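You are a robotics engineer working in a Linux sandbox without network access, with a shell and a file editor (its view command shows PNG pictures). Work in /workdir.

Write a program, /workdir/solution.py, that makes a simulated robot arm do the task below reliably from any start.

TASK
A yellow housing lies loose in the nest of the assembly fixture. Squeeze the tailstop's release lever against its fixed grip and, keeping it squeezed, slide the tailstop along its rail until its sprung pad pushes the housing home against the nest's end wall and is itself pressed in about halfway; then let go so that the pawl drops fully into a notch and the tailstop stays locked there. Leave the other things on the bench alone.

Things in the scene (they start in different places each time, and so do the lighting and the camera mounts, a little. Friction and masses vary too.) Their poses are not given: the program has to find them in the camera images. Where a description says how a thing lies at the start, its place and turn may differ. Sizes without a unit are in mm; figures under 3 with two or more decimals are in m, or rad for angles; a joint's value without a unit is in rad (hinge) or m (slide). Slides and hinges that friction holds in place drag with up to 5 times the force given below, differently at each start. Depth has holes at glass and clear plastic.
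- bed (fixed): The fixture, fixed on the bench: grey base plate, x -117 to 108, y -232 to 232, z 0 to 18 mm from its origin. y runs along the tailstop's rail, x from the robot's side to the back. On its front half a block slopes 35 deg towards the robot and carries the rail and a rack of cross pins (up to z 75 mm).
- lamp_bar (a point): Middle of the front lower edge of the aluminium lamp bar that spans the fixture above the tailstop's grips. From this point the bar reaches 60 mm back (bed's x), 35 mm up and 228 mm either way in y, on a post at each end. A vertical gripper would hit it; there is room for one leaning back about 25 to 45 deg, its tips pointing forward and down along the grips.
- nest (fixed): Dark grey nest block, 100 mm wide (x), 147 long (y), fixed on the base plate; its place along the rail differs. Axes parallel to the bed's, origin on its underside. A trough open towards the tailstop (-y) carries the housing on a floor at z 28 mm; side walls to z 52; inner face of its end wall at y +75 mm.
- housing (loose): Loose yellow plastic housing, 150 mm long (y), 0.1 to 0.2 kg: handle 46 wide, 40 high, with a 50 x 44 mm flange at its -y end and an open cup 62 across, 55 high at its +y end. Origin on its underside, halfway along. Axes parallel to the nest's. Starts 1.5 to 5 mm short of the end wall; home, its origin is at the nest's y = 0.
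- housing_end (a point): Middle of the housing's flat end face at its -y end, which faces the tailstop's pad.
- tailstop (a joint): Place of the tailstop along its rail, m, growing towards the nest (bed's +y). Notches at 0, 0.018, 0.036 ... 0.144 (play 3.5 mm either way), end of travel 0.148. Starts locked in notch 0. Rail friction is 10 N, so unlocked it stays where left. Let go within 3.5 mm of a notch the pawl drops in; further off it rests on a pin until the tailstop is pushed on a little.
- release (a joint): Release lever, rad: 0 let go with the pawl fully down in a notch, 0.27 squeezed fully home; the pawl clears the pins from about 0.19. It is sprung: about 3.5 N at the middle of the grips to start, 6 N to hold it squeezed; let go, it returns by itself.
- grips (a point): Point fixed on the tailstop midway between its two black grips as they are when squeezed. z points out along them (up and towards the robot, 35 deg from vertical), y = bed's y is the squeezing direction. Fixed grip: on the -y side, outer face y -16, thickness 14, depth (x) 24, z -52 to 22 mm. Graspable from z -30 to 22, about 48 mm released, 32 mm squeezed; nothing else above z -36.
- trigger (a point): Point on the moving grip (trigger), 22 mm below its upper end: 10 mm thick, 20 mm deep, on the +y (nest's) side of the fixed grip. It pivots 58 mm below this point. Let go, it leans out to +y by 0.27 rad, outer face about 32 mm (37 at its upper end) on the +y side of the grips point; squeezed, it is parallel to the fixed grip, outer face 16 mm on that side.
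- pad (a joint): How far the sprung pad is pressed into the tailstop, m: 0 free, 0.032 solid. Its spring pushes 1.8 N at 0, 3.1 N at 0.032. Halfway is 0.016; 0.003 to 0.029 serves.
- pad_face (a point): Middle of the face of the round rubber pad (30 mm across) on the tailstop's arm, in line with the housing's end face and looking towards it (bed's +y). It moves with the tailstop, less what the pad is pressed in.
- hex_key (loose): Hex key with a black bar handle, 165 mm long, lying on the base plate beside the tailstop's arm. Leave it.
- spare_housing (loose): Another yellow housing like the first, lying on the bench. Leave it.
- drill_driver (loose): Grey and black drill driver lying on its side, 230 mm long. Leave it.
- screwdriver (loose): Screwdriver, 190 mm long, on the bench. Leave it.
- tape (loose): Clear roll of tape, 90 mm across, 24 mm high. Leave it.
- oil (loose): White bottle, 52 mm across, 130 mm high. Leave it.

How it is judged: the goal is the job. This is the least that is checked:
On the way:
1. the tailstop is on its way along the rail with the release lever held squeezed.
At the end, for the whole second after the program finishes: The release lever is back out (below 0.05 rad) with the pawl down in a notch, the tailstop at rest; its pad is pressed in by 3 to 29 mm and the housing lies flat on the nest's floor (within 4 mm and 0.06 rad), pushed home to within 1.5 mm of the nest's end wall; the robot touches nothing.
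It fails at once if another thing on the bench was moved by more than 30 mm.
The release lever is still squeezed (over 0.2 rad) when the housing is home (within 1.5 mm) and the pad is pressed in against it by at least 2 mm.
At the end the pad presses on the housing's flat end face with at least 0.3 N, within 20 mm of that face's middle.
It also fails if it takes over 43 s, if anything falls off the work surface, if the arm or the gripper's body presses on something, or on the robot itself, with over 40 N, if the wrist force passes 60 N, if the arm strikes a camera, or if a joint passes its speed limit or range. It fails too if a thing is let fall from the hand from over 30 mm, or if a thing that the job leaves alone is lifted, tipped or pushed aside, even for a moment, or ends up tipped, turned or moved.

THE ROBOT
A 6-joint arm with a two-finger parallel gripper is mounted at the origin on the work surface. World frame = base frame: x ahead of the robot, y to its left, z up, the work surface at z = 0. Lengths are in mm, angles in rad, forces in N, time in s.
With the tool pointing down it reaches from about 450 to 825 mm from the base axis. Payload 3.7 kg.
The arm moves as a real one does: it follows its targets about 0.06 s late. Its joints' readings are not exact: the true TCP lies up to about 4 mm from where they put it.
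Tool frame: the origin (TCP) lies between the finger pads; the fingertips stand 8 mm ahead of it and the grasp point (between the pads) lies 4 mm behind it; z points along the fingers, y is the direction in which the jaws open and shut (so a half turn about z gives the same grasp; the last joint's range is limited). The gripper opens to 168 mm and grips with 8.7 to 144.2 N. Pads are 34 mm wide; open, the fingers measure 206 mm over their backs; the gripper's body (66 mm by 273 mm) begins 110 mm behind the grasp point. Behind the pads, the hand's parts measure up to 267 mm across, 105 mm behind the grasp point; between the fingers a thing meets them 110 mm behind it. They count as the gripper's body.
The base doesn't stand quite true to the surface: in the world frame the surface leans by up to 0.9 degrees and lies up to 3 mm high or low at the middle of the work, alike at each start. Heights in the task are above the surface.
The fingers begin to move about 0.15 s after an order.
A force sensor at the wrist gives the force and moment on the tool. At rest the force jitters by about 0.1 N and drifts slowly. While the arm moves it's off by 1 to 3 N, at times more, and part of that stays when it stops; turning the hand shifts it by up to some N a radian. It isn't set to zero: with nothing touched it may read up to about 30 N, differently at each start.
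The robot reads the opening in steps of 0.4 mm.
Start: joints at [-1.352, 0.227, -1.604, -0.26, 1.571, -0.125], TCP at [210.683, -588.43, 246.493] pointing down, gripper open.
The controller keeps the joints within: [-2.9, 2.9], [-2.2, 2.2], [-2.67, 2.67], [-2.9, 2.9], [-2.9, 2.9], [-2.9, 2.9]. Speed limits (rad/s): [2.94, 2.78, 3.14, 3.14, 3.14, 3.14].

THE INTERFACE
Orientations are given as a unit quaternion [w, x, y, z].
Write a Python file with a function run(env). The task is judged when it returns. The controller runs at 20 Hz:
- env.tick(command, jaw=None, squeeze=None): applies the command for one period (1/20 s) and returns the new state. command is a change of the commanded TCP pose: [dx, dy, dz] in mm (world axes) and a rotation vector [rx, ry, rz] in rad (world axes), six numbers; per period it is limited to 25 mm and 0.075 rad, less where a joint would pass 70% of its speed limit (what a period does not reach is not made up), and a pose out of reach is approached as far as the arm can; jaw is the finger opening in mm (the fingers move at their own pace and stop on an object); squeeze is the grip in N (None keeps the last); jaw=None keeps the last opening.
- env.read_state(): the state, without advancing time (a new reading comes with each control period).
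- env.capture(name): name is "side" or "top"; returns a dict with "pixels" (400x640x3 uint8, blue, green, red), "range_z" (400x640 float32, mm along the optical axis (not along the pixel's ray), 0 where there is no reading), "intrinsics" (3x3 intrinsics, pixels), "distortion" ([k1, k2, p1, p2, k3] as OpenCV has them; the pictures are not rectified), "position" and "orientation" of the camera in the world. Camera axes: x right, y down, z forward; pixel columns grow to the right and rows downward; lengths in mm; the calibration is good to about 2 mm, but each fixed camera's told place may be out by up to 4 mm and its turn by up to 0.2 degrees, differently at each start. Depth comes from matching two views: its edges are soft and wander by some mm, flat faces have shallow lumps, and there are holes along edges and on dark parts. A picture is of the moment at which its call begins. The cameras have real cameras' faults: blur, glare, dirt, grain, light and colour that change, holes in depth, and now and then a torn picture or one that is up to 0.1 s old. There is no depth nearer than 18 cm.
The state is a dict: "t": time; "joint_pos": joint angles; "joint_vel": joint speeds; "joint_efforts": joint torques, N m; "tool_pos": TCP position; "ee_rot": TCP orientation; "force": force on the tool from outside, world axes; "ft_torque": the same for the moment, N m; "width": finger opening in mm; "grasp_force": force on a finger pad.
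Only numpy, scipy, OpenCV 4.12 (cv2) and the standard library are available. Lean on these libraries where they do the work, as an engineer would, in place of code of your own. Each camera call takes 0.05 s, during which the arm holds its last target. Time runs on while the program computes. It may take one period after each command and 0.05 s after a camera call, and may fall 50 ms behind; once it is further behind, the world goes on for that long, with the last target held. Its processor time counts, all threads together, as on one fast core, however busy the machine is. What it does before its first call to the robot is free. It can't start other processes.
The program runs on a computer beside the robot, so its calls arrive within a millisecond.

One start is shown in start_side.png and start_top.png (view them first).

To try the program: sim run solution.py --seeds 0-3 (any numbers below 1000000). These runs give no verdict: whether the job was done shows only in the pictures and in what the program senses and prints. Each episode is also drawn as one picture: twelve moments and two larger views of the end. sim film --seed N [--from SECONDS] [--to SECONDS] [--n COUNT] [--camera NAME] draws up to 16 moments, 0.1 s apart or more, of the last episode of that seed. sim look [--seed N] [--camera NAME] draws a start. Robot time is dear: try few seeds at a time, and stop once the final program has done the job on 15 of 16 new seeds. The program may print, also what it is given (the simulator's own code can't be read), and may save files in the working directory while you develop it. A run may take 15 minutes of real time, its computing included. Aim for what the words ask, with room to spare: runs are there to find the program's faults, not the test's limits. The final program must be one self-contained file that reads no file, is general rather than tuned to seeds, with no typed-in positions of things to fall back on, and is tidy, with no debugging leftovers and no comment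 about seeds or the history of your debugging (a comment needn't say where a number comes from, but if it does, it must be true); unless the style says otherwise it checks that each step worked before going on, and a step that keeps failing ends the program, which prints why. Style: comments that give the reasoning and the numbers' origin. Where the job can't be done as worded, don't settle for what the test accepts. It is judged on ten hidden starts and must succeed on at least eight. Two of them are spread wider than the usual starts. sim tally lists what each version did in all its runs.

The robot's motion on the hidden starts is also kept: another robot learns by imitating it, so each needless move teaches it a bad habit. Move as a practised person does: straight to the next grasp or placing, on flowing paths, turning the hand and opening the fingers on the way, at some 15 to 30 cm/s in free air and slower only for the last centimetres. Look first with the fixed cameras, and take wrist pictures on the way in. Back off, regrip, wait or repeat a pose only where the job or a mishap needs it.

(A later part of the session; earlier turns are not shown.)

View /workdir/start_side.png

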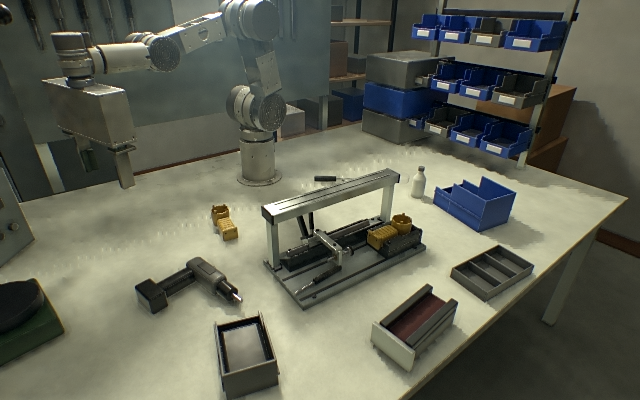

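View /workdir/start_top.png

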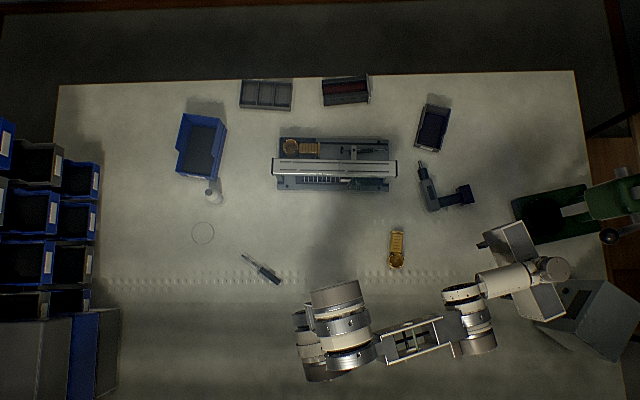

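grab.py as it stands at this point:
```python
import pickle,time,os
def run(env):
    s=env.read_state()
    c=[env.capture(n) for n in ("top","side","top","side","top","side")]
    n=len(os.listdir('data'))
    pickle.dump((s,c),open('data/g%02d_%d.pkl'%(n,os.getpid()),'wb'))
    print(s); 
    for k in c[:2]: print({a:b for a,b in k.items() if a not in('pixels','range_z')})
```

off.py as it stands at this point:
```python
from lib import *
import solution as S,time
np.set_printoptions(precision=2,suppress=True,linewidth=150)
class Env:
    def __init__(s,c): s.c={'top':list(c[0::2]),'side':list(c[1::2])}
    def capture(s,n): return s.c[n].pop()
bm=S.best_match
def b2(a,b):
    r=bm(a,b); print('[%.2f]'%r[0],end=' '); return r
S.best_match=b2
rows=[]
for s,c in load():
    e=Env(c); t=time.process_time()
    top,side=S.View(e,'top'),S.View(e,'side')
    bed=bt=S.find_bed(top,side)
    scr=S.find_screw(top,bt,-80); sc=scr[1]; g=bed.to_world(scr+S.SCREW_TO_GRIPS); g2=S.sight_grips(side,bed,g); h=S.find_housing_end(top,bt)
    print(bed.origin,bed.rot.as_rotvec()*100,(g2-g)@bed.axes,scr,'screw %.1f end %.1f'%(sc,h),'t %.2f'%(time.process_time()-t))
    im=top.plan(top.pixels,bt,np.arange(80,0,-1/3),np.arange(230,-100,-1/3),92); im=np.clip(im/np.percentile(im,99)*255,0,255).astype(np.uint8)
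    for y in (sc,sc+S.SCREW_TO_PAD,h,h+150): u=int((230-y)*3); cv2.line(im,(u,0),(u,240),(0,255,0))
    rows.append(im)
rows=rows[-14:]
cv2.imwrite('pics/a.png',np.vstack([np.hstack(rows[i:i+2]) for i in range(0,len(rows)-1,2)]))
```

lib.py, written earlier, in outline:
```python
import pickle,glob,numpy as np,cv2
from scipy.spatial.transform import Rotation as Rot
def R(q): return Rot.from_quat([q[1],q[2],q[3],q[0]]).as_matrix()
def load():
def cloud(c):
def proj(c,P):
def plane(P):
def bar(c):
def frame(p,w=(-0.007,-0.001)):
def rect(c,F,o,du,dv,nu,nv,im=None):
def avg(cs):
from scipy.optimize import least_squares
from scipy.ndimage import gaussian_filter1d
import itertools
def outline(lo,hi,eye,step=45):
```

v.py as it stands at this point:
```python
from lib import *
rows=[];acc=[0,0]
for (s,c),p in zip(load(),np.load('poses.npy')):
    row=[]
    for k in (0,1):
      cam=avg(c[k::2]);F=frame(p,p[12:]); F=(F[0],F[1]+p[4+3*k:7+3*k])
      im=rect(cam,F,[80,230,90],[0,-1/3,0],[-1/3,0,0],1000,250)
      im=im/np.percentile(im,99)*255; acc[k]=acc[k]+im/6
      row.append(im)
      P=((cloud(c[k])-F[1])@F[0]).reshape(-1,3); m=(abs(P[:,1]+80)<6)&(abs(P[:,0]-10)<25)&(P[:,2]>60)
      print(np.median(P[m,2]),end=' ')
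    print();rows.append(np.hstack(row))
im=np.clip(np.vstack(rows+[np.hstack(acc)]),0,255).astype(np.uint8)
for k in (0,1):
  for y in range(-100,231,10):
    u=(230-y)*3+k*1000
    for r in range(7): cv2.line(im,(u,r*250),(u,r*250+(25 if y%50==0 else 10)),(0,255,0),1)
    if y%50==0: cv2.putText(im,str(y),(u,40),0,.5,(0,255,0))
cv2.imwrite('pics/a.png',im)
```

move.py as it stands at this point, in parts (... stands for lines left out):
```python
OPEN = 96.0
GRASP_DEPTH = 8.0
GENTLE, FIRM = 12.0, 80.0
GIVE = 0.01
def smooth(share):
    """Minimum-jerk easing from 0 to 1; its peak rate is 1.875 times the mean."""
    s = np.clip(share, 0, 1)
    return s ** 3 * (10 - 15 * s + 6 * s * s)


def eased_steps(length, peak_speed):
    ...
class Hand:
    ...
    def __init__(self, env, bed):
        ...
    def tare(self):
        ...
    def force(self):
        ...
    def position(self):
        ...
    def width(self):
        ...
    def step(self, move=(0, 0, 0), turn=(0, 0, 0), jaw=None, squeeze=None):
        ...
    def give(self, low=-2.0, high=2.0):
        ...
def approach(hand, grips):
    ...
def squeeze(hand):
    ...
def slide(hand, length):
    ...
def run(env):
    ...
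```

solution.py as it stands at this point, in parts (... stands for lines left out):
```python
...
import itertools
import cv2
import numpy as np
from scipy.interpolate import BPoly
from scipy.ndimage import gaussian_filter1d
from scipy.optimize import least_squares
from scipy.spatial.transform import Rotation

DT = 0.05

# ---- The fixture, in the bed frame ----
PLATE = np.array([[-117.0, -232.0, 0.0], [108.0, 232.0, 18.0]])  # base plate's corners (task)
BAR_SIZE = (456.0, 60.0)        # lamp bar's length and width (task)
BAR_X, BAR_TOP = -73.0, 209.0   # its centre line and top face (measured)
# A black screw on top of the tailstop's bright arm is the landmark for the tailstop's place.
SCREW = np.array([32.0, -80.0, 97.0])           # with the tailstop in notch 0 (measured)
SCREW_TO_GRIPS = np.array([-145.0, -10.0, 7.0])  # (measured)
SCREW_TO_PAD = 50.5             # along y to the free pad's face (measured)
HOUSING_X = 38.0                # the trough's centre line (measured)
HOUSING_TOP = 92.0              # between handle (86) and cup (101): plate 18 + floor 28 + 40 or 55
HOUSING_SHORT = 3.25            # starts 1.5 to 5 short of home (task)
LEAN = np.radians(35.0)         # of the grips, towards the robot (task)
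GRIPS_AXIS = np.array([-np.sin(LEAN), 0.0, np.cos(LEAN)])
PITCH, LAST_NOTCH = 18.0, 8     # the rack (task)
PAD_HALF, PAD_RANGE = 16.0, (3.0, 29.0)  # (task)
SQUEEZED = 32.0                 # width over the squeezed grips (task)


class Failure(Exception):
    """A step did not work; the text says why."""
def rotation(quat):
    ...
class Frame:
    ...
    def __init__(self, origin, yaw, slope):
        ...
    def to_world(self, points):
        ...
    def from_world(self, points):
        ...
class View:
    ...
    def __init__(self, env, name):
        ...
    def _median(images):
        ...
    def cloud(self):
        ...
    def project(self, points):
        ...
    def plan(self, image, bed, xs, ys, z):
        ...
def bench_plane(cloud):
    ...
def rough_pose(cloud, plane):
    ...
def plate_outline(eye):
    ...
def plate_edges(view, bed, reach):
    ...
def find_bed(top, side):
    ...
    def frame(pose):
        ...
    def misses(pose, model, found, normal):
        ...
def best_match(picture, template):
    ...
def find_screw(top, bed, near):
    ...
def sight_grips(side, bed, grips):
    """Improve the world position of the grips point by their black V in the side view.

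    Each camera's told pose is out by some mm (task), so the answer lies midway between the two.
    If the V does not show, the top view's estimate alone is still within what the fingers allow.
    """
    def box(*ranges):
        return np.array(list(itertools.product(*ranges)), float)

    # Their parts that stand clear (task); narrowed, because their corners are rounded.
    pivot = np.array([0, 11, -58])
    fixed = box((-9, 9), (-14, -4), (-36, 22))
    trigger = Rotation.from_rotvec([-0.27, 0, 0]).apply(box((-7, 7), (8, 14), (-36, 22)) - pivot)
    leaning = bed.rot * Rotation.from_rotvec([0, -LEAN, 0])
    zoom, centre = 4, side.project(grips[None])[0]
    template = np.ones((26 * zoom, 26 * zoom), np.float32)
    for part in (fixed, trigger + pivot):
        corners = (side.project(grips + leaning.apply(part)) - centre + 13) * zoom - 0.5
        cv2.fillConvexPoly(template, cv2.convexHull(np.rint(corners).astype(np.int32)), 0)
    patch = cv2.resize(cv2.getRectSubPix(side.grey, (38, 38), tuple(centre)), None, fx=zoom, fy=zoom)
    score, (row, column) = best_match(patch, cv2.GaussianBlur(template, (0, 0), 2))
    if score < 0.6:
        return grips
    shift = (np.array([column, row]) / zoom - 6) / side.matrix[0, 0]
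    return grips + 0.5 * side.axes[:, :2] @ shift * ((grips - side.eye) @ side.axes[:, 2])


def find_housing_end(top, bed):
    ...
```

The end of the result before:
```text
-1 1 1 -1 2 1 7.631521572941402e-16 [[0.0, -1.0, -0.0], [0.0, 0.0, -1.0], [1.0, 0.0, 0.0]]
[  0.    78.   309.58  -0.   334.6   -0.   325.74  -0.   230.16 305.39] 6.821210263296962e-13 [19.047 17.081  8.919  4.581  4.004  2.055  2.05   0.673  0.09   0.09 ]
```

```bash
cd /workdir; sed -i '/print/d; /for k in c/d' grab.py; sim run grab.py --seeds 6-21 | grep -c ran; cp see.py solution.py; OMP_NUM_THREADS=1 python3 off.py; python3 - <<'E'
from lib import *
log,caps=pickle.load(open(sorted(glob.glob('logs/*'))[-1],'rb'))
f=lambda im:cv2.resize((255*(im/255.)**.7).astype(np.uint8),None,fx=3,fy=3,interpolation=cv2.INTER_CUBIC)
a=[f(caps[3][1]['pixels'][0:240,30:330]),f(caps[-1][1]['pixels'][0:240,130:430])]
b=[f(caps[0][1]['pixels'][160:400,270:570]),f(caps[-2][1]['pixels'][160:400,170:470])]
cv2.imwrite('pics/b.png',np.vstack([np.hstack(a),np.hstack(b)]))
E
```

View /workdir/pics/b.png

View /workdir/pics/a.png

```text
16
[0.97] [0.88] [0.92] [559.32  -8.86  -2.25] [-0.47  0.75  3.36] [0.72 1.45 0.72] [ 33.  -79.5  97. ] screw -79.5 end 31.0 t 0.06
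[0.97] [0.84] [0.66] [580.97  36.1    1.42] [  0.04   0.86 -18.86] [-0.22 -1.28 -0.75] [ 31.5 -81.5  97. ] screw -81.5 end 59.0 t 0.05
[0.97] [0.87] [0.87] [ 639.1  -113.47   -0.87] [ -0.27   0.24 -16.2 ] [ 0.51 -0.26 -0.98] [ 32. -79.  97.] screw -79.0 end 49.0 t 0.05
[0.98] [0.74] [0.85] [581.89 174.7   -1.39] [ 0.28  0.89 18.25] [ 2.15 -2.78 -6.36] [ 31.5 -80.   97. ] screw -80.0 end 29.0 t 0.04
[0.98] [0.90] [0.88] [678.28  -5.97  -2.16] [ 0.17  0.6  -8.96] [-0.21 -0.31  0.01] [ 31.5 -80.5  97. ] screw -80.5 end 31.0 t 0.06
[0.98] [0.88] [0.88] [662.2  -36.7   -0.56] [ -0.08   0.65 -16.61] [ 1.04  0.79 -1.04] [ 31.5 -80.   97. ] screw -80.0 end 27.0 t 0.07
[0.98] [0.84] [0.87] [608.06  32.33  -2.55] [-0.18  0.52 -4.59] [1.39 2.01 0.06] [ 32. -81.  97.] screw -81.0 end 41.0 t 0.07
[0.98] [0.81] [0.91] [577.63  87.24  -1.72] [ -0.07   0.45 -10.18] [-0.57 -0.1   0.75] [ 31.  -81.5  97. ] screw -81.5 end 55.0 t 0.08
[0.98] [0.86] [0.82] [633.88  10.11  -1.51] [-0.09  0.56 10.01] [ 1.36 -0.78 -2.8 ] [ 31.  -80.5  97. ] screw -80.5 end 32.0 t 0.07
[0.98] [0.81] [0.89] [628.38  10.24   3.17] [ 0.23  0.83 11.11] [-1.61 -2.24 -0.75] [ 31.5 -80.   97. ] screw -80.0 end 59.0 t 0.07
[0.98] [0.82] [0.83] [ 603.7  -123.45   -2.24] [ -0.09   0.81 -13.91] [-0.09  2.2   2.09] [ 31.5 -80.5  97. ] screw -80.5 end 16.0 t 0.07
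[0.96] [0.75] [0.88] [555.03 188.83  -0.78] [ -0.03   0.77 -12.62] [-2.08 -2.37  0.83] [ 32. -83.  97.] screw -83.0 end 17.0 t 0.07
[0.95] [0.85] [0.89] [600.37 162.64   2.45] [-0.04  0.66 -5.45] [ 1.54  1.06 -1.16] [ 30.  -80.5  97. ] screw -80.5 end 13.0 t 0.06
[0.97] [0.85] [0.90] [662.97  16.55   2.18] [-0.14  0.78 -9.34] [-2.07 -1.45  1.7 ] [ 31.5 -81.   97. ] screw -81.0 end 61.0 t 0.05
[0.97] [0.59] [0.91] [564.17 131.38  -1.9 ] [  0.07   0.88 -17.67] [0. 0. 0.] [ 32.5 -80.5  97. ] screw -80.5 end 16.0 t 0.07
[0.98] [0.80] [0.89] [ 643.84 -121.98   -0.05] [-0.34  0.52 -6.1 ] [ 1.27 -0.01 -2.  ] [ 31.5 -82.   97. ] screw -82.0 end 9.0 t 0.07
[0.98] [0.83] [0.93] [ 621.41 -126.67   -0.55] [-0.25  0.55 15.64] [ 0.73 -1.88 -3.52] [ 31.5 -83.5  97. ] screw -83.5 end 37.0 t 0.08
[0.98] [0.83] [0.89] [ 605.29 -100.36    0.48] [-0.17  0.61 -5.01] [ 0.61 -1.91 -3.01] [ 31.5 -80.5  97. ] screw -80.5 end 27.0 t 0.05
[0.99] [0.91] [0.89] [555.96 -69.03  -3.81] [ -0.02   0.76 -15.77] [-0.42  1.68  2.09] [ 31. -83.  97.] screw -83.0 end 37.0 t 0.07
[0.97] [0.89] [0.84] [ 610.91 -122.45   -2.17] [-0.37  0.66  1.67] [ 1.24  0.87 -0.69] [ 28.5 -81.5  97. ] screw -81.5 end 11.0 t 0.08
[0.98] [0.84] [0.92] [569.59 -14.82  -0.33] [ -0.18   0.51 -17.5 ] [-0.5  -2.96 -1.9 ] [ 31.5 -82.5  97. ] screw -82.5 end 47.0 t 0.05
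[0.98] [0.84] [0.93] [572.8   62.25   1.84] [  0.06   0.53 -16.06] [-0.78 -3.44 -1.84] [ 31.5 -84.   97. ] screw -84.0 end 61.0 t 0.05
```

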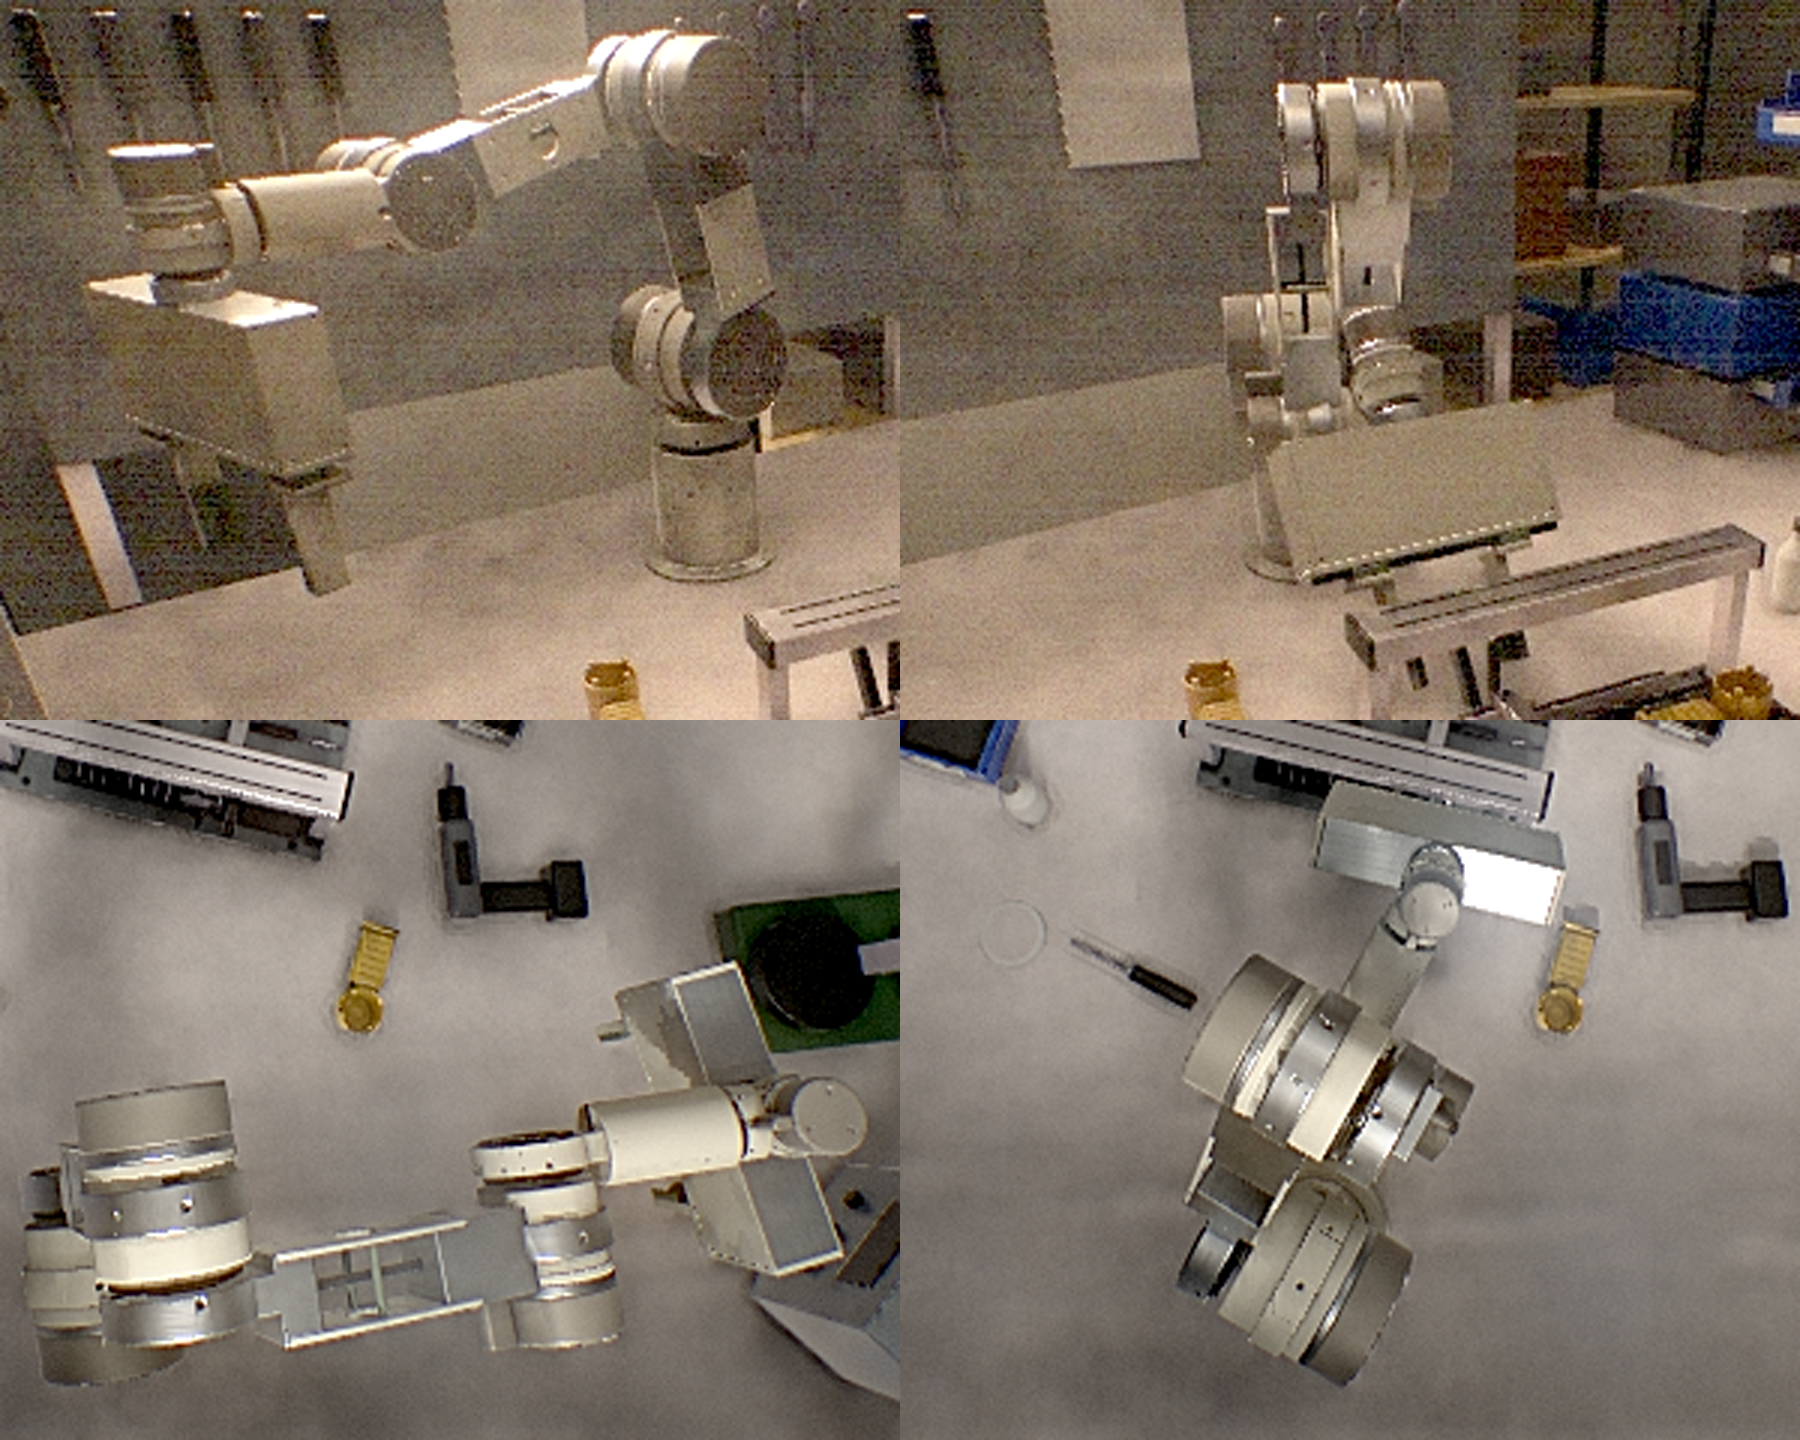

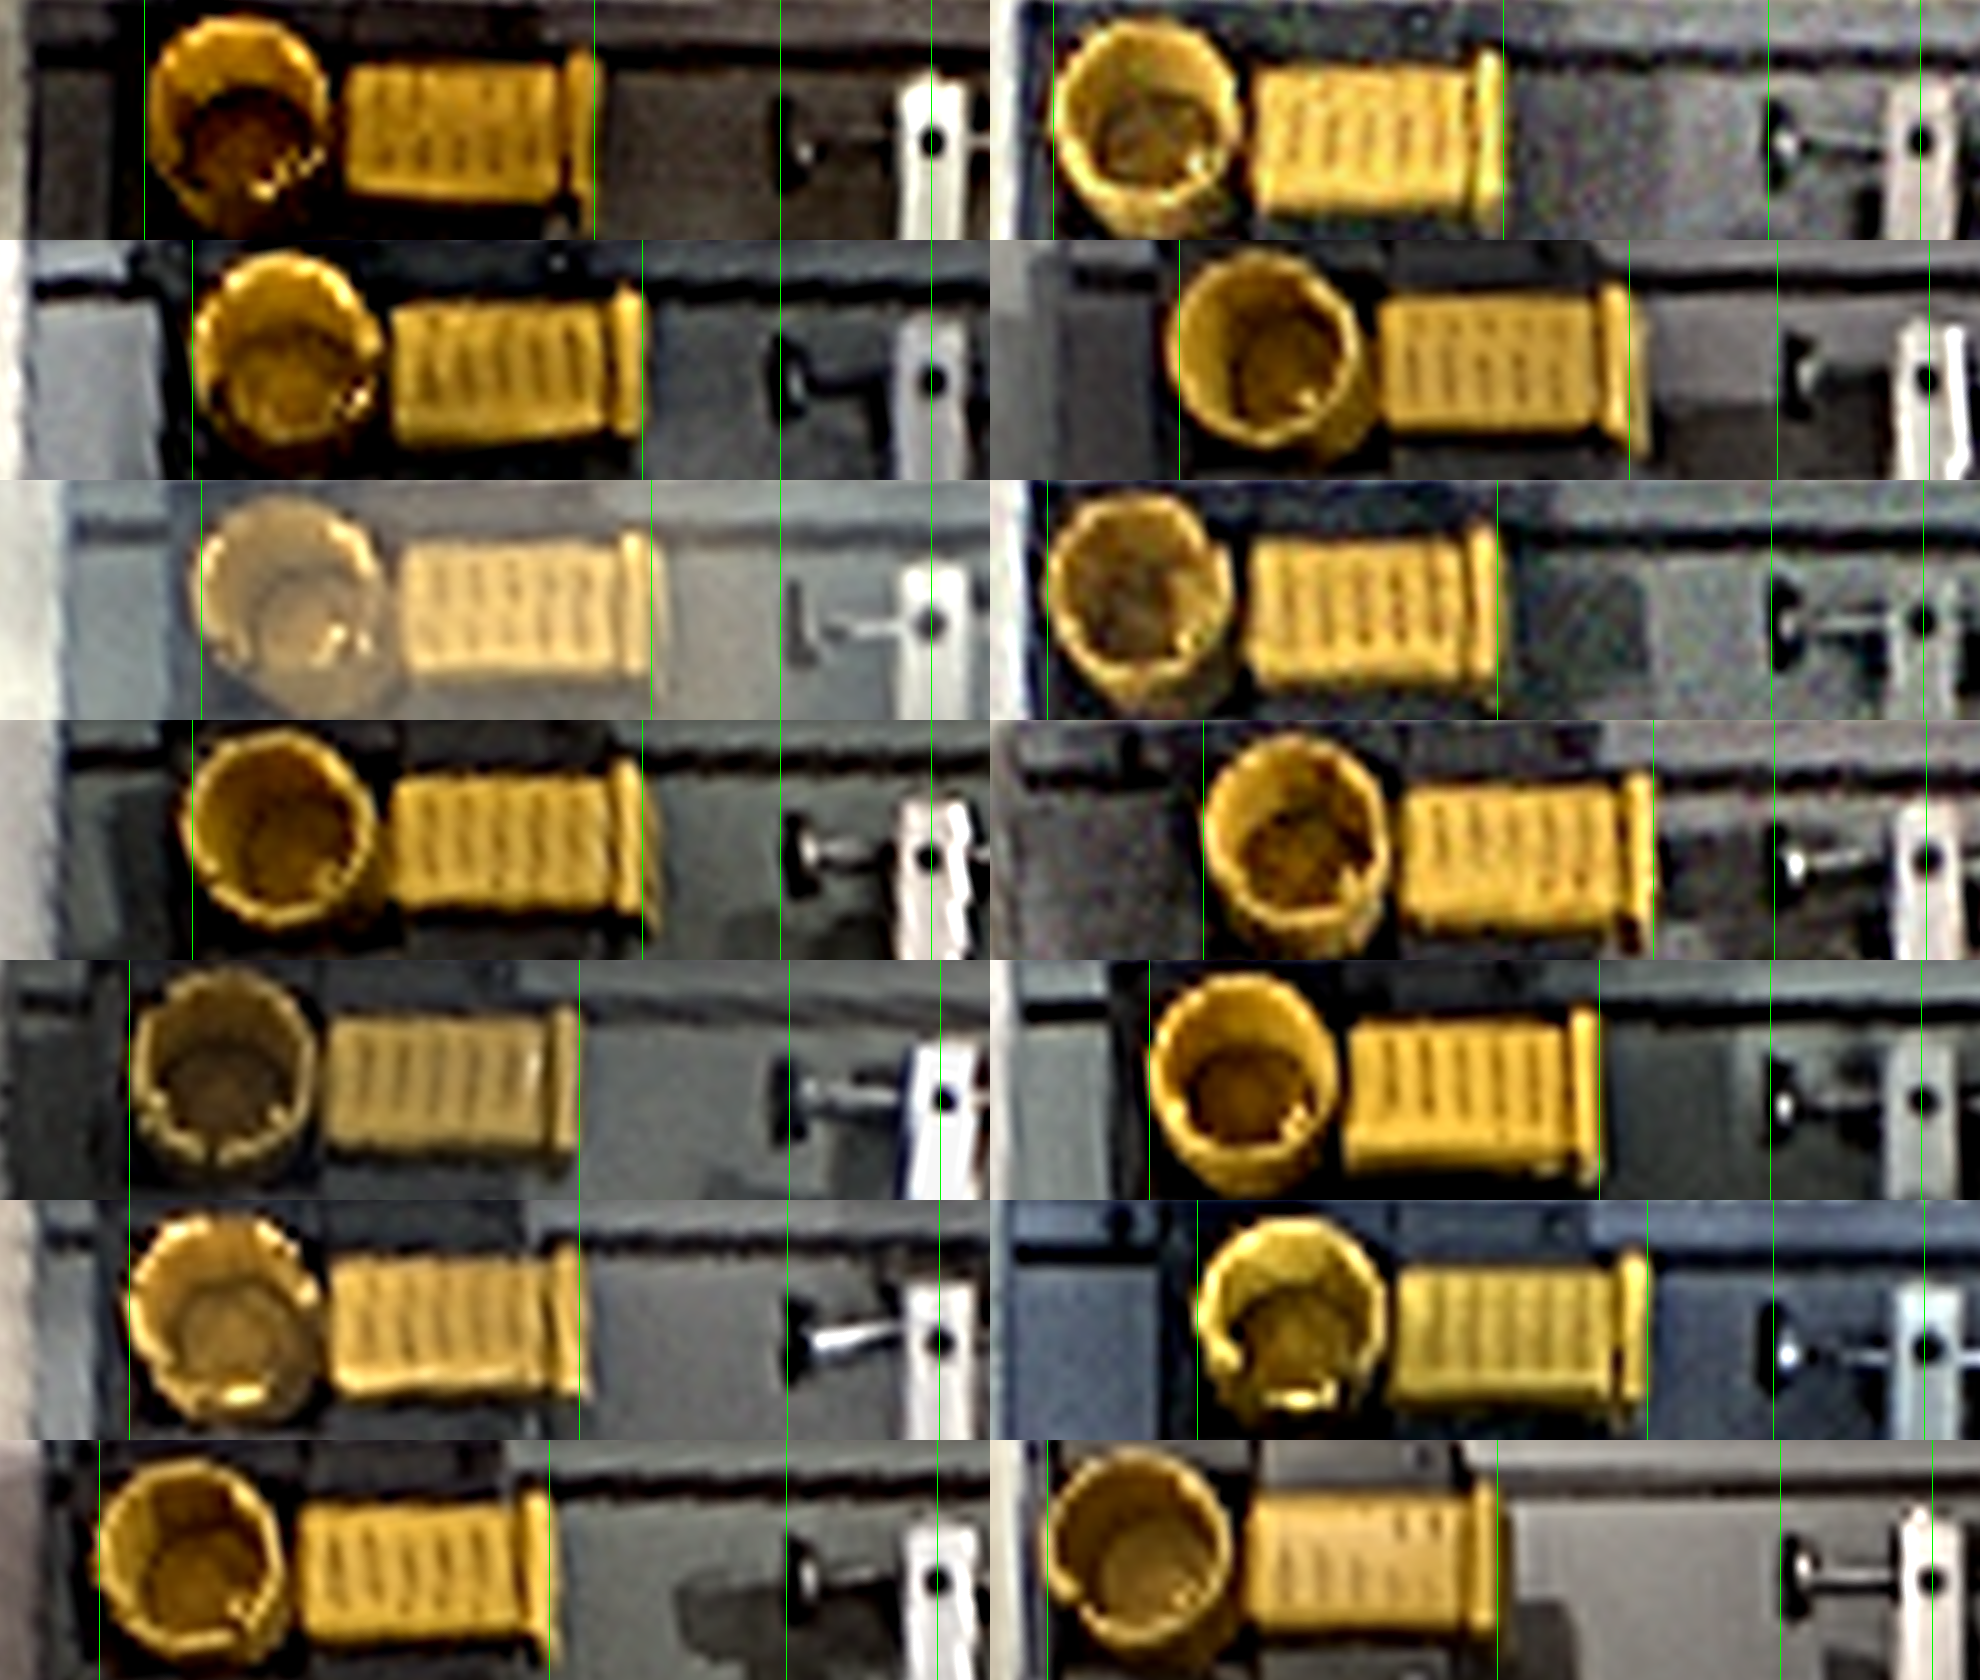

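```bash
cd /workdir; cat > v.py <<'E'
from lib import *
import solution as S
class Env:
    def __init__(s,c): s.c={'top':list(c[0::2]),'side':list(c[1::2])}
    def capture(s,n): return s.c[n].pop()
acc=0;hs=[];sd=0
D=load()
for s,c in D:
    e=Env(c); top,side=S.View(e,'top'),S.View(e,'side'); bed=S.find_bed(top,side)
    scr=S.find_screw(top,bed,-80); bed.origin=bed.to_world(scr-[31.5,-80.5,97])
    im=top.plan(top.pixels,bed,np.arange(-20,-150,-.25),np.arange(250,-250,-.25),209); acc=acc+im/np.percentile(im,95)*230/len(D)
    r=[]
    for v in (top,side):
        P=bed.from_world(v.cloud()); 
        m=(abs(P[:,0]+73)<15)&(abs(P[:,1])<200)&(P[:,2]>150); m2=(abs(P[:,0]+170)<35)&(abs(P[:,1])<200)
        r+=[np.median(P[m,2]),np.median(P[m2,2])]
    m=(P[:,2]>180)&(P[:,2]<198)&(abs(P[:,1])<200)&(abs(P[:,0]+50)<30); r.append(np.median(P[m,0]))
    hs.append(r)
    # side view on the plane of the bar's back face
    z,y=np.meshgrid(np.arange(250,150,-.25),np.arange(250,-250,-.25),indexing='ij')
    w=side.project(bed.to_world(np.dstack([0*z-43,y,z]))).astype(np.float32); im=cv2.remap(side.pixels,w,None,cv2.INTER_CUBIC); sd=sd+im/np.percentile(im,95)*230/len(D)
print(np.mean(hs,0),np.std(hs,0))
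im=np.clip(np.vstack([acc,sd]),0,255).astype(np.uint8)
for x in range(-20,-150,-10): v=(-20-x)*4; cv2.line(im,(980,v),(1020,v),(0,255,0)); cv2.putText(im,str(x),(1025,v+4),0,.5,(0,255,0))
for x in range(250,150,-10): v=520+(250-x)*4; cv2.line(im,(980,v),(1020,v),(0,255,0)); cv2.putText(im,str(x),(1025,v+4),0,.5,(0,255,0))
cv2.imwrite('pics/a.png',im)
# hand at start, on the plane through the near finger, all seeds
acc=0
for s,c in D:
    cam=avg(c[1::2]); F=(R(s['ee_rot']),s['tool_pos'])
    im=rect(cam,F,[-80,-92,-160],[.25,0,0],[0,0,.25],640,760); acc=acc+im/np.percentile(im,97)*230/len(D)
im=np.clip(acc,0,255).astype(np.uint8)
for x in (-33,-17,17,33): cv2.line(im,((x+80)*4,0),((x+80)*4,760),(0,255,0))
for z in (8,-109,-114): cv2.line(im,(0,(z+160)*4),(640,(z+160)*4),(0,255,0))
cv2.imwrite('pics/b.png',im)
E
python3 v.py
```

View /workdir/pics/a.png

View /workdir/pics/b.png

```text
[206.84007167  -2.15136106 208.16202345   2.02112741 -42.77751972] [4.88605189 5.51532559 2.77999519 3.71919747 4.07154497]
```

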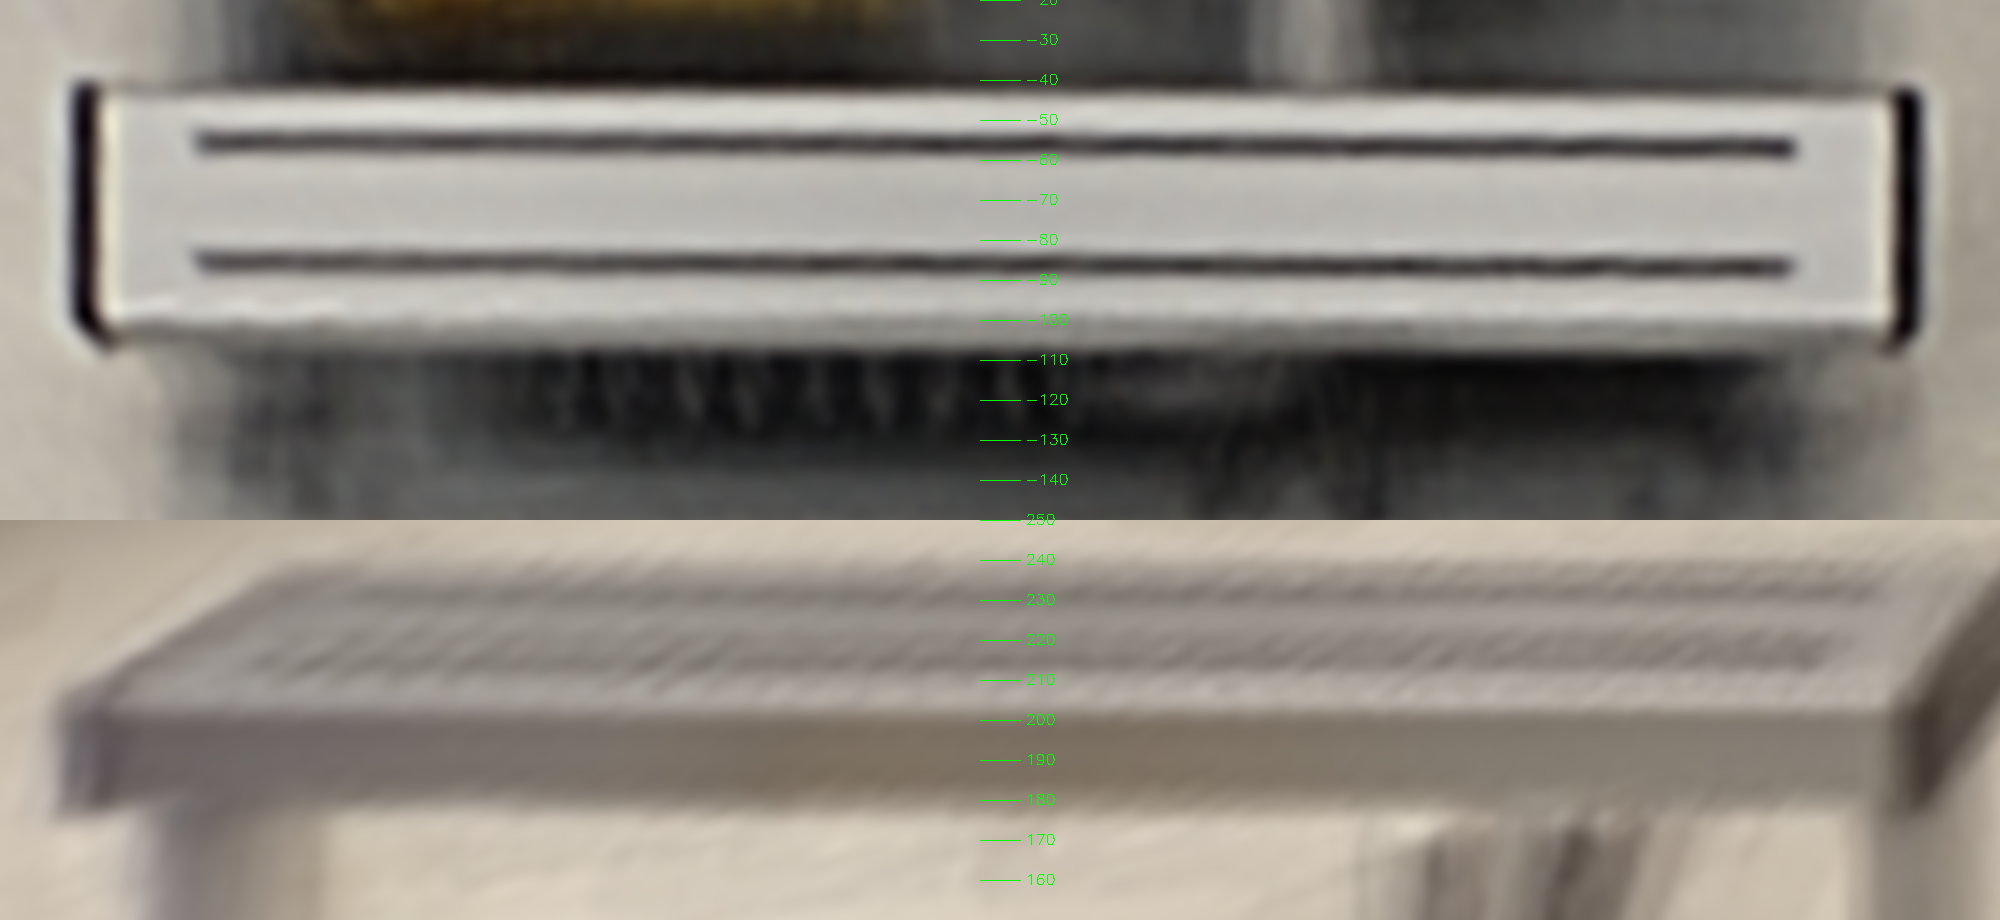

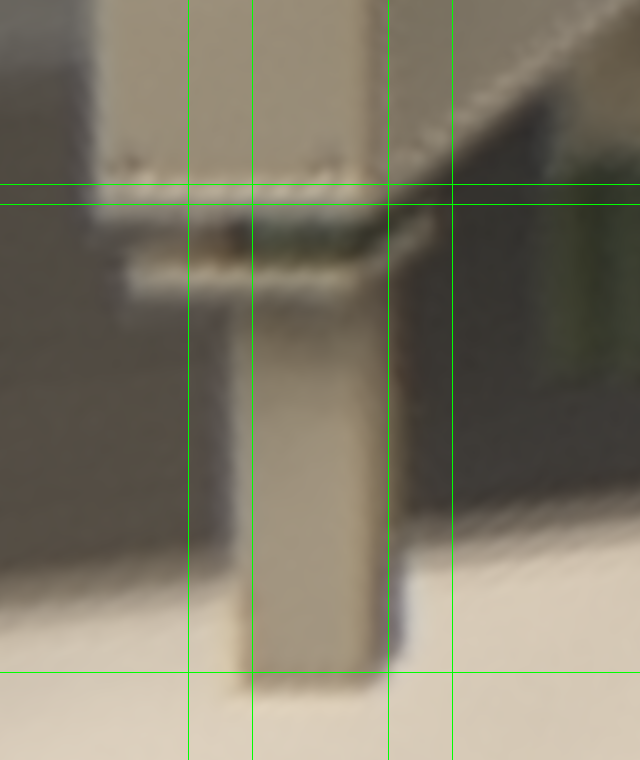

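```bash
cd /workdir; python3 - <<'E'
s=open('see.py').read()
s=s.replace("BAR_X, BAR_TOP = -73.0, 209.0 ","BAR_X, BAR_TOP = -71.5, 209.0 ").replace("[32.0, -80.0, 97.0]","[31.5, -80.5, 97.0]").replace("[-145.0, -10.0, 7.0]","[-144.5, -10.0, 6.0]")
s=s.replace('''LEAN = np.radians(35.0)         # of the grips, towards the robot (task)
GRIPS_AXIS = np.array([-np.sin(LEAN), 0.0, np.cos(LEAN)])
''','''GRIPS_LEAN = np.radians(35.0)   # towards the robot (task)
''').replace("[0, -LEAN, 0]","[0, -GRIPS_LEAN, 0]")
open('see.py','w').write(s)
E
cat > plan.py <<'E'


# ---------------------------------------------------------------- planning

# The arm's lengths, fitted to its logged joint angles and TCP poses.
SHOULDER_HEIGHT, SIDE_OFFSET = 309.58, 78.0
UPPER_ARM, FOREARM, WRIST, TOOL = 334.6, 325.74, 230.16, 305.39
ELBOW_MAX = 2.67 - 0.03         # its limit (task), less about 10 mm of travel for corrections
# The nearest part of the hand to the lamp bar is the plate that carries each finger (measured).
CARRIER_HALF_WIDTH, CARRIER_BEHIND = 30.0, 95.0
BAR_ROOM = 11.0                 # kept from the bar: the cameras' and the arm's errors together
FREE_SPEED = 300.0              # mm/s at the fastest, in free air
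WITHDRAW = 45.0                 # mm back along the way in, which takes the tips off the grips


def leaning_back(angle):
    """Unit vector in the bed frame, tipped from the vertical towards the robot."""
    return np.array([-np.sin(angle), 0.0, np.cos(angle)])


def smooth(share):
    """Minimum-jerk easing from 0 to 1; its peak rate is 1.875 times the mean."""
    s = np.clip(share, 0, 1)
    return s ** 3 * (10 - 15 * s + 6 * s * s)


def eased(length, peak_speed):
    """Shares from 0 to 1, one per period, that cover length with a minimum-jerk speed."""
    count = max(6, int(np.ceil(1.875 * abs(length) / peak_speed / DT)))
    return smooth(np.linspace(0, 1, count + 1))


def elbow_bend(points, turns):
    """The size of joint 3's angle for TCP poses in the world, with the wrist as it starts."""
    tool = turns.apply([0, 0, 1])
    wrist = points - TOOL * tool
    radius = np.sqrt(np.maximum(wrist[:, 0] ** 2 + wrist[:, 1] ** 2 - SIDE_OFFSET ** 2, 1))
    heading = np.arctan2(wrist[:, 1], wrist[:, 0]) - np.arctan2(SIDE_OFFSET, radius)
    # The wrist link lies in the arm's plane, square to the tool.
    pitch = np.arctan2(tool[:, 0] * np.cos(heading) + tool[:, 1] * np.sin(heading), -tool[:, 2])
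    span = np.hypot(radius - WRIST * np.cos(pitch),
                    wrist[:, 2] - WRIST * np.sin(pitch) - SHOULDER_HEIGHT)
    cosine = (span ** 2 - UPPER_ARM ** 2 - FOREARM ** 2) / (2 * UPPER_ARM * FOREARM)
    return np.arccos(np.clip(cosine, -1, 1))


class Route:
    """The TCP's way from its start to the grips, for a hand that ends up leaning back by lean."""

    def __init__(self, bed, start, start_turn, grips, lean):
        self.bed, self.start_turn, self.lean = bed, start_turn, lean
        # A steep hand keeps clear of the bar by taking the grips further out, which is nearer the
        # robot. Beyond 8 mm out too little of the pads would be on them, so it only shifts back.
        room = BAR_X - BAR_SIZE[1] / 2 - (SCREW + SCREW_TO_GRIPS)[0] - BAR_ROOM
        ahead = room - CARRIER_HALF_WIDTH * np.cos(lean) + CARRIER_BEHIND * np.sin(lean)
        out = np.clip(-ahead / np.sin(GRIPS_LEAN), -6, 8) * leaning_back(GRIPS_LEAN)
        self.goal = grips + (min(out[0], ahead), 0, out[2])
        # One curve that ends in a straight entry, in line with the grips before the tips reach them.
        entry = leaning_back(np.radians(25))
        controls = np.array([bed.from_world(start), self.goal + 170 * entry, self.goal + 40 * entry])
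        self.path = np.vstack([BPoly(controls[:, None], [0, 1])(np.linspace(0, 1, 200)), self.goal])
        self.along = np.r_[0, np.cumsum(np.linalg.norm(np.diff(self.path, axis=0), axis=1))]
        self.length = self.along[-1]

    def poses(self, shares):
        """Points (bed frame) and orientations (world) at these shares of the way."""
        points = np.column_stack([np.interp(shares * self.length, self.along, c) for c in self.path.T])
        # Tool y along the bed's -y is the one of the two like grasps that keeps joint 6 near 0.
        upright = self.bed.rot * Rotation.from_rotvec([np.pi, 0, 0])
        swing = (upright * self.start_turn.inv()).as_rotvec()
        swung = Rotation.from_rotvec(np.outer(np.sin(np.pi / 2 * np.minimum(shares / 0.85, 1)), swing))
        # The lean comes late: further back on the way it would fold the elbow even more.
        leant = Rotation.from_rotvec(np.outer(-self.lean * shares ** 3, self.bed.axes[:, 1]))
        return points, leant * swung * self.start_turn

    def within_reach(self, travel):
        """Whether the elbow allows the way in, the slide by travel, and the way out."""
        points, turns = self.poses(np.linspace(0, 1, 50))
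        last = np.linspace(self.length, 0, 50) <= WITHDRAW
        bends = [elbow_bend(self.bed.to_world(points), turns)]
        bends += [elbow_bend(self.bed.to_world(points + (0, y, 0)), turns)[last]
                  for y in (travel / 2, travel)]
        return np.concatenate(bends).max() < ELBOW_MAX


def plan_route(bed, state, grips, travel):
    """The route with the most lean, up to 30 deg, that the arm can follow.

    Leaning back draws the wrist in towards the shoulder. With the grips nearer to the base than
    about 520 mm the elbow would meet its limit, so there the hand has to stand steeper.
    """
    for lean in np.radians(np.arange(30, -1, -1)):
        route = Route(bed, state["tool_pos"], rotation(state["ee_rot"]), grips, lean)
        if route.within_reach(travel):
            return route
    raise Failure("the fixture stands too near the base for the hand to get at the grips")
E
cat > chk.py <<'E'
exec(open('see.py').read()+open('plan.py').read())
import time,pickle,glob
np.set_printoptions(precision=1,suppress=True,linewidth=200)
L=[l[3] for l in pickle.load(open(sorted(glob.glob('logs/*'))[0],'rb'))[0]]
print(abs(elbow_bend(np.array([s['tool_pos'] for s in L]),Rotation.concatenate([rotation(s['ee_rot']) for s in L]))+[s['joint_pos'][2] for s in L]).max())
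def pts(lo,hi): return np.array(list(itertools.product(*[np.linspace(a,b,max(2,int((b-a)/8))) for a,b in zip(lo,hi)])))
H=np.vstack([pts([-17,48,-95],[17,67,8]),pts([-17,-67,-95],[17,-48,8]),pts([-30,-100,-114],[30,100,-95]),pts([-33,-137,-230],[33,137,-114])])
def dist(P,lo,hi): return np.linalg.norm(np.maximum(np.maximum(np.array(lo)-P,P-hi),0),axis=1).min()
for rb in (520,540,555,580,610,640,680,720):
  for az,yaw in ((-.25,-.25),(-.25,.25),(0,-.2),(0,0),(0,.2),(.35,-.2),(.35,.25)):
    bed=Frame((rb*np.cos(az),rb*np.sin(az),-1),yaw,(-.007,-.001)); g=SCREW+SCREW_TO_GRIPS
    t=time.time()
    try: r=plan_route(bed,L[0],g,108)
    except Failure: print(rb,az,yaw,'none',np.linalg.norm(bed.to_world(g)[:2])); continue
    t=time.time()-t
    sh=eased(r.length,300); P,T=r.poses(sh); d=[]
    for p,tt in zip(P,T):
        Q=(bed.rot.inv()*tt).apply(H)+p; d.append(min(dist(Q,[-101.5,-230,174],[-41,230,209]),dist(Q,[-92,-230,0],[-50,-195,209])))
    d=np.array(d)
    print(rb,az,yaw,'r %.0f lean %.0f'%(np.linalg.norm(bed.to_world(g)[:2]),np.degrees(r.lean)),r.goal,'clear %.0f %.0f %.0f'%(d[sh<.75].min(),d.min(),d[-1]),'elb %.2f'%elbow_bend(bed.to_world(P),T)[-1],'T %.1f rot %.3f cpu %.3f'%(len(sh)*DT,(T[1:]*T[:-1].inv()).magnitude().max(),t))
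E
python3 chk.py
```

```text
1.3322676295501878e-15
520 -0.25 -0.25 r 418 lean 2 [-139.2  -90.5  109.6] clear 58 11 11 elb 2.60 T 3.3 rot 0.040 cpu 0.018
520 -0.25 0.25 r 484 lean 5 [-134.1  -90.5  109.6] clear 76 11 11 elb 2.41 T 2.9 rot 0.069 cpu 0.016
520 0 -0.2 r 398 lean 1 [-140.8  -90.5  109.6] clear 69 11 11 elb 2.64 T 4.0 rot 0.035 cpu 0.019
520 0 0 r 418 lean 2 [-139.2  -90.5  109.6] clear 82 11 11 elb 2.60 T 3.8 rot 0.044 cpu 0.017
520 0 0.2 r 442 lean 2 [-139.2  -90.5  109.6] clear 97 11 11 elb 2.52 T 3.7 rot 0.052 cpu 0.017
520 0.35 -0.2 none 377.51842428932474
520 0.35 0.25 r 407 lean 2 [-139.2  -90.5  109.6] clear 114 11 11 elb 2.63 T 4.7 rot 0.043 cpu 0.018
540 -0.25 -0.25 r 437 lean 5 [-134.1  -90.5  109.6] clear 61 11 11 elb 2.60 T 3.3 rot 0.040 cpu 0.016
540 -0.25 0.25 r 503 lean 10 [-125.5  -90.5  109.6] clear 67 11 11 elb 2.40 T 3.0 rot 0.068 cpu 0.013
540 0 -0.2 r 417 lean 4 [-135.8  -90.5  109.6] clear 67 11 11 elb 2.64 T 4.0 rot 0.034 cpu 0.016
540 0 0 r 437 lean 5 [-134.1  -90.5  109.6] clear 83 11 11 elb 2.60 T 3.9 rot 0.043 cpu 0.020
540 0 0.2 r 462 lean 6 [-132.4  -90.5  109.6] clear 92 11 11 elb 2.53 T 3.8 rot 0.051 cpu 0.016
540 0.35 -0.2 r 397 lean 1 [-140.8  -90.5  109.6] clear 59 11 11 elb 2.63 T 5.1 rot 0.027 cpu 0.019
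540 0.35 0.25 r 427 lean 5 [-134.1  -90.5  109.6] clear 111 11 11 elb 2.63 T 4.7 rot 0.042 cpu 0.015
555 -0.25 -0.25 r 452 lean 8 [-129.   -90.5  109.6] clear 58 11 11 elb 2.60 T 3.3 rot 0.040 cpu 0.014
555 -0.25 0.25 r 517 lean 14 [-118.6  -90.5  109.6] clear 65 11 11 elb 2.40 T 3.1 rot 0.066 cpu 0.010
555 0 -0.2 r 432 lean 6 [-132.4  -90.5  109.6] clear 66 11 11 elb 2.63 T 4.0 rot 0.034 cpu 0.015
555 0 0 r 452 lean 8 [-129.   -90.5  109.6] clear 79 11 11 elb 2.60 T 3.9 rot 0.042 cpu 0.014
555 0 0.2 r 476 lean 8 [-129.   -90.5  109.6] clear 89 11 11 elb 2.51 T 3.8 rot 0.051 cpu 0.014
555 0.35 -0.2 r 412 lean 4 [-135.8  -90.5  109.6] clear 59 11 11 elb 2.63 T 5.2 rot 0.027 cpu 0.016
555 0.35 0.25 r 441 lean 8 [-129.   -90.5  109.6] clear 111 11 11 elb 2.63 T 4.8 rot 0.041 cpu 0.014
580 -0.25 -0.25 r 476 lean 14 [-118.6  -90.5  109.6] clear 51 11 11 elb 2.61 T 3.4 rot 0.039 cpu 0.014
580 -0.25 0.25 r 542 lean 20 [-109.6  -90.5   98.1] clear 62 12 12 elb 2.39 T 3.2 rot 0.063 cpu 0.010
580 0 -0.2 r 457 lean 11 [-123.8  -90.5  109.6] clear 64 11 11 elb 2.63 T 4.1 rot 0.034 cpu 0.015
580 0 0 r 476 lean 14 [-118.6  -90.5  109.6] clear 75 11 11 elb 2.61 T 4.0 rot 0.041 cpu 0.010
580 0 0.2 r 500 lean 14 [-118.6  -90.5  109.6] clear 86 11 11 elb 2.51 T 3.9 rot 0.049 cpu 0.011
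580 0.35 -0.2 r 437 lean 9 [-127.3  -90.5  109.6] clear 57 11 11 elb 2.63 T 5.2 rot 0.027 cpu 0.013
580 0.35 0.25 r 466 lean 13 [-120.4  -90.5  109.6] clear 104 11 11 elb 2.63 T 4.9 rot 0.041 cpu 0.011
610 -0.25 -0.25 r 506 lean 22 [-109.6  -90.5   98.1] clear 49 16 16 elb 2.61 T 3.4 rot 0.039 cpu 0.006
610 -0.25 0.25 r 571 lean 29 [-109.6  -90.5   98.1] clear 63 21 27 elb 2.38 T 3.2 rot 0.063 cpu 0.001
610 0 -0.2 r 487 lean 19 [-109.9  -90.5   98.6] clear 54 11 11 elb 2.63 T 4.2 rot 0.033 cpu 0.007
610 0 0 r 506 lean 22 [-109.6  -90.5   98.1] clear 74 16 16 elb 2.61 T 4.1 rot 0.040 cpu 0.006
610 0 0.2 r 530 lean 22 [-109.6  -90.5   98.1] clear 85 16 16 elb 2.51 T 4.0 rot 0.048 cpu 0.006
610 0.35 -0.2 r 467 lean 17 [-113.4  -90.5  103.6] clear 50 11 11 elb 2.63 T 5.4 rot 0.026 cpu 0.008
610 0.35 0.25 r 496 lean 21 [-109.6  -90.5   98.1] clear 100 14 14 elb 2.63 T 5.1 rot 0.039 cpu 0.006
640 -0.25 -0.25 r 535 lean 30 [-109.6  -90.5   98.1] clear 51 22 28 elb 2.57 T 3.5 rot 0.038 cpu 0.001
640 -0.25 0.25 r 600 lean 30 [-109.6  -90.5   98.1] clear 70 22 28 elb 2.30 T 3.3 rot 0.061 cpu 0.001
640 0 -0.2 r 516 lean 28 [-109.6  -90.5   98.1] clear 60 22 26 elb 2.61 T 4.3 rot 0.032 cpu 0.003
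640 0 0 r 535 lean 30 [-109.6  -90.5   98.1] clear 74 22 28 elb 2.57 T 4.2 rot 0.040 cpu 0.001
640 0 0.2 r 559 lean 30 [-109.6  -90.5   98.1] clear 92 22 28 elb 2.49 T 4.1 rot 0.047 cpu 0.001
640 0.35 -0.2 r 497 lean 27 [-109.6  -90.5   98.1] clear 50 22 24 elb 2.62 T 5.5 rot 0.025 cpu 0.002
640 0.35 0.25 r 525 lean 29 [-109.6  -90.5   98.1] clear 112 22 27 elb 2.60 T 5.2 rot 0.038 cpu 0.001
680 -0.25 -0.25 r 575 lean 30 [-109.6  -90.5   98.1] clear 58 22 28 elb 2.45 T 3.6 rot 0.037 cpu 0.001
680 -0.25 0.25 r 639 lean 30 [-109.6  -90.5   98.1] clear 79 22 28 elb 2.17 T 3.4 rot 0.059 cpu 0.001
680 0 -0.2 r 556 lean 30 [-109.6  -90.5   98.1] clear 67 22 28 elb 2.49 T 4.4 rot 0.032 cpu 0.001
680 0 0 r 575 lean 30 [-109.6  -90.5   98.1] clear 83 22 28 elb 2.45 T 4.3 rot 0.039 cpu 0.000
680 0 0.2 r 598 lean 30 [-109.6  -90.5   98.1] clear 99 22 28 elb 2.36 T 4.2 rot 0.045 cpu 0.000
680 0.35 -0.2 r 537 lean 30 [-109.6  -90.5   98.1] clear 56 23 28 elb 2.50 T 5.6 rot 0.025 cpu 0.000
680 0.35 0.25 r 565 lean 30 [-109.6  -90.5   98.1] clear 120 23 28 elb 2.47 T 5.4 rot 0.037 cpu 0.001
720 -0.25 -0.25 r 614 lean 30 [-109.6  -90.5   98.1] clear 60 22 28 elb 2.32 T 3.7 rot 0.036 cpu 0.001
720 -0.25 0.25 r 678 lean 30 [-109.6  -90.5   98.1] clear 85 22 28 elb 2.03 T 3.6 rot 0.056 cpu 0.001
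720 0 -0.2 r 596 lean 30 [-109.6  -90.5   98.1] clear 74 22 28 elb 2.37 T 4.5 rot 0.031 cpu 0.001
720 0 0 r 614 lean 30 [-109.6  -90.5   98.1] clear 89 22 28 elb 2.32 T 4.5 rot 0.037 cpu 0.001
720 0 0.2 r 638 lean 30 [-109.6  -90.5   98.1] clear 106 22 28 elb 2.23 T 4.4 rot 0.044 cpu 0.001
720 0.35 -0.2 r 577 lean 30 [-109.6  -90.5   98.1] clear 63 23 28 elb 2.37 T 5.8 rot 0.024 cpu 0.001
720 0.35 0.25 r 604 lean 30 [-109.6  -90.5   98.1] clear 125 23 28 elb 2.35 T 5.6 rot 0.036 cpu 0.001
```

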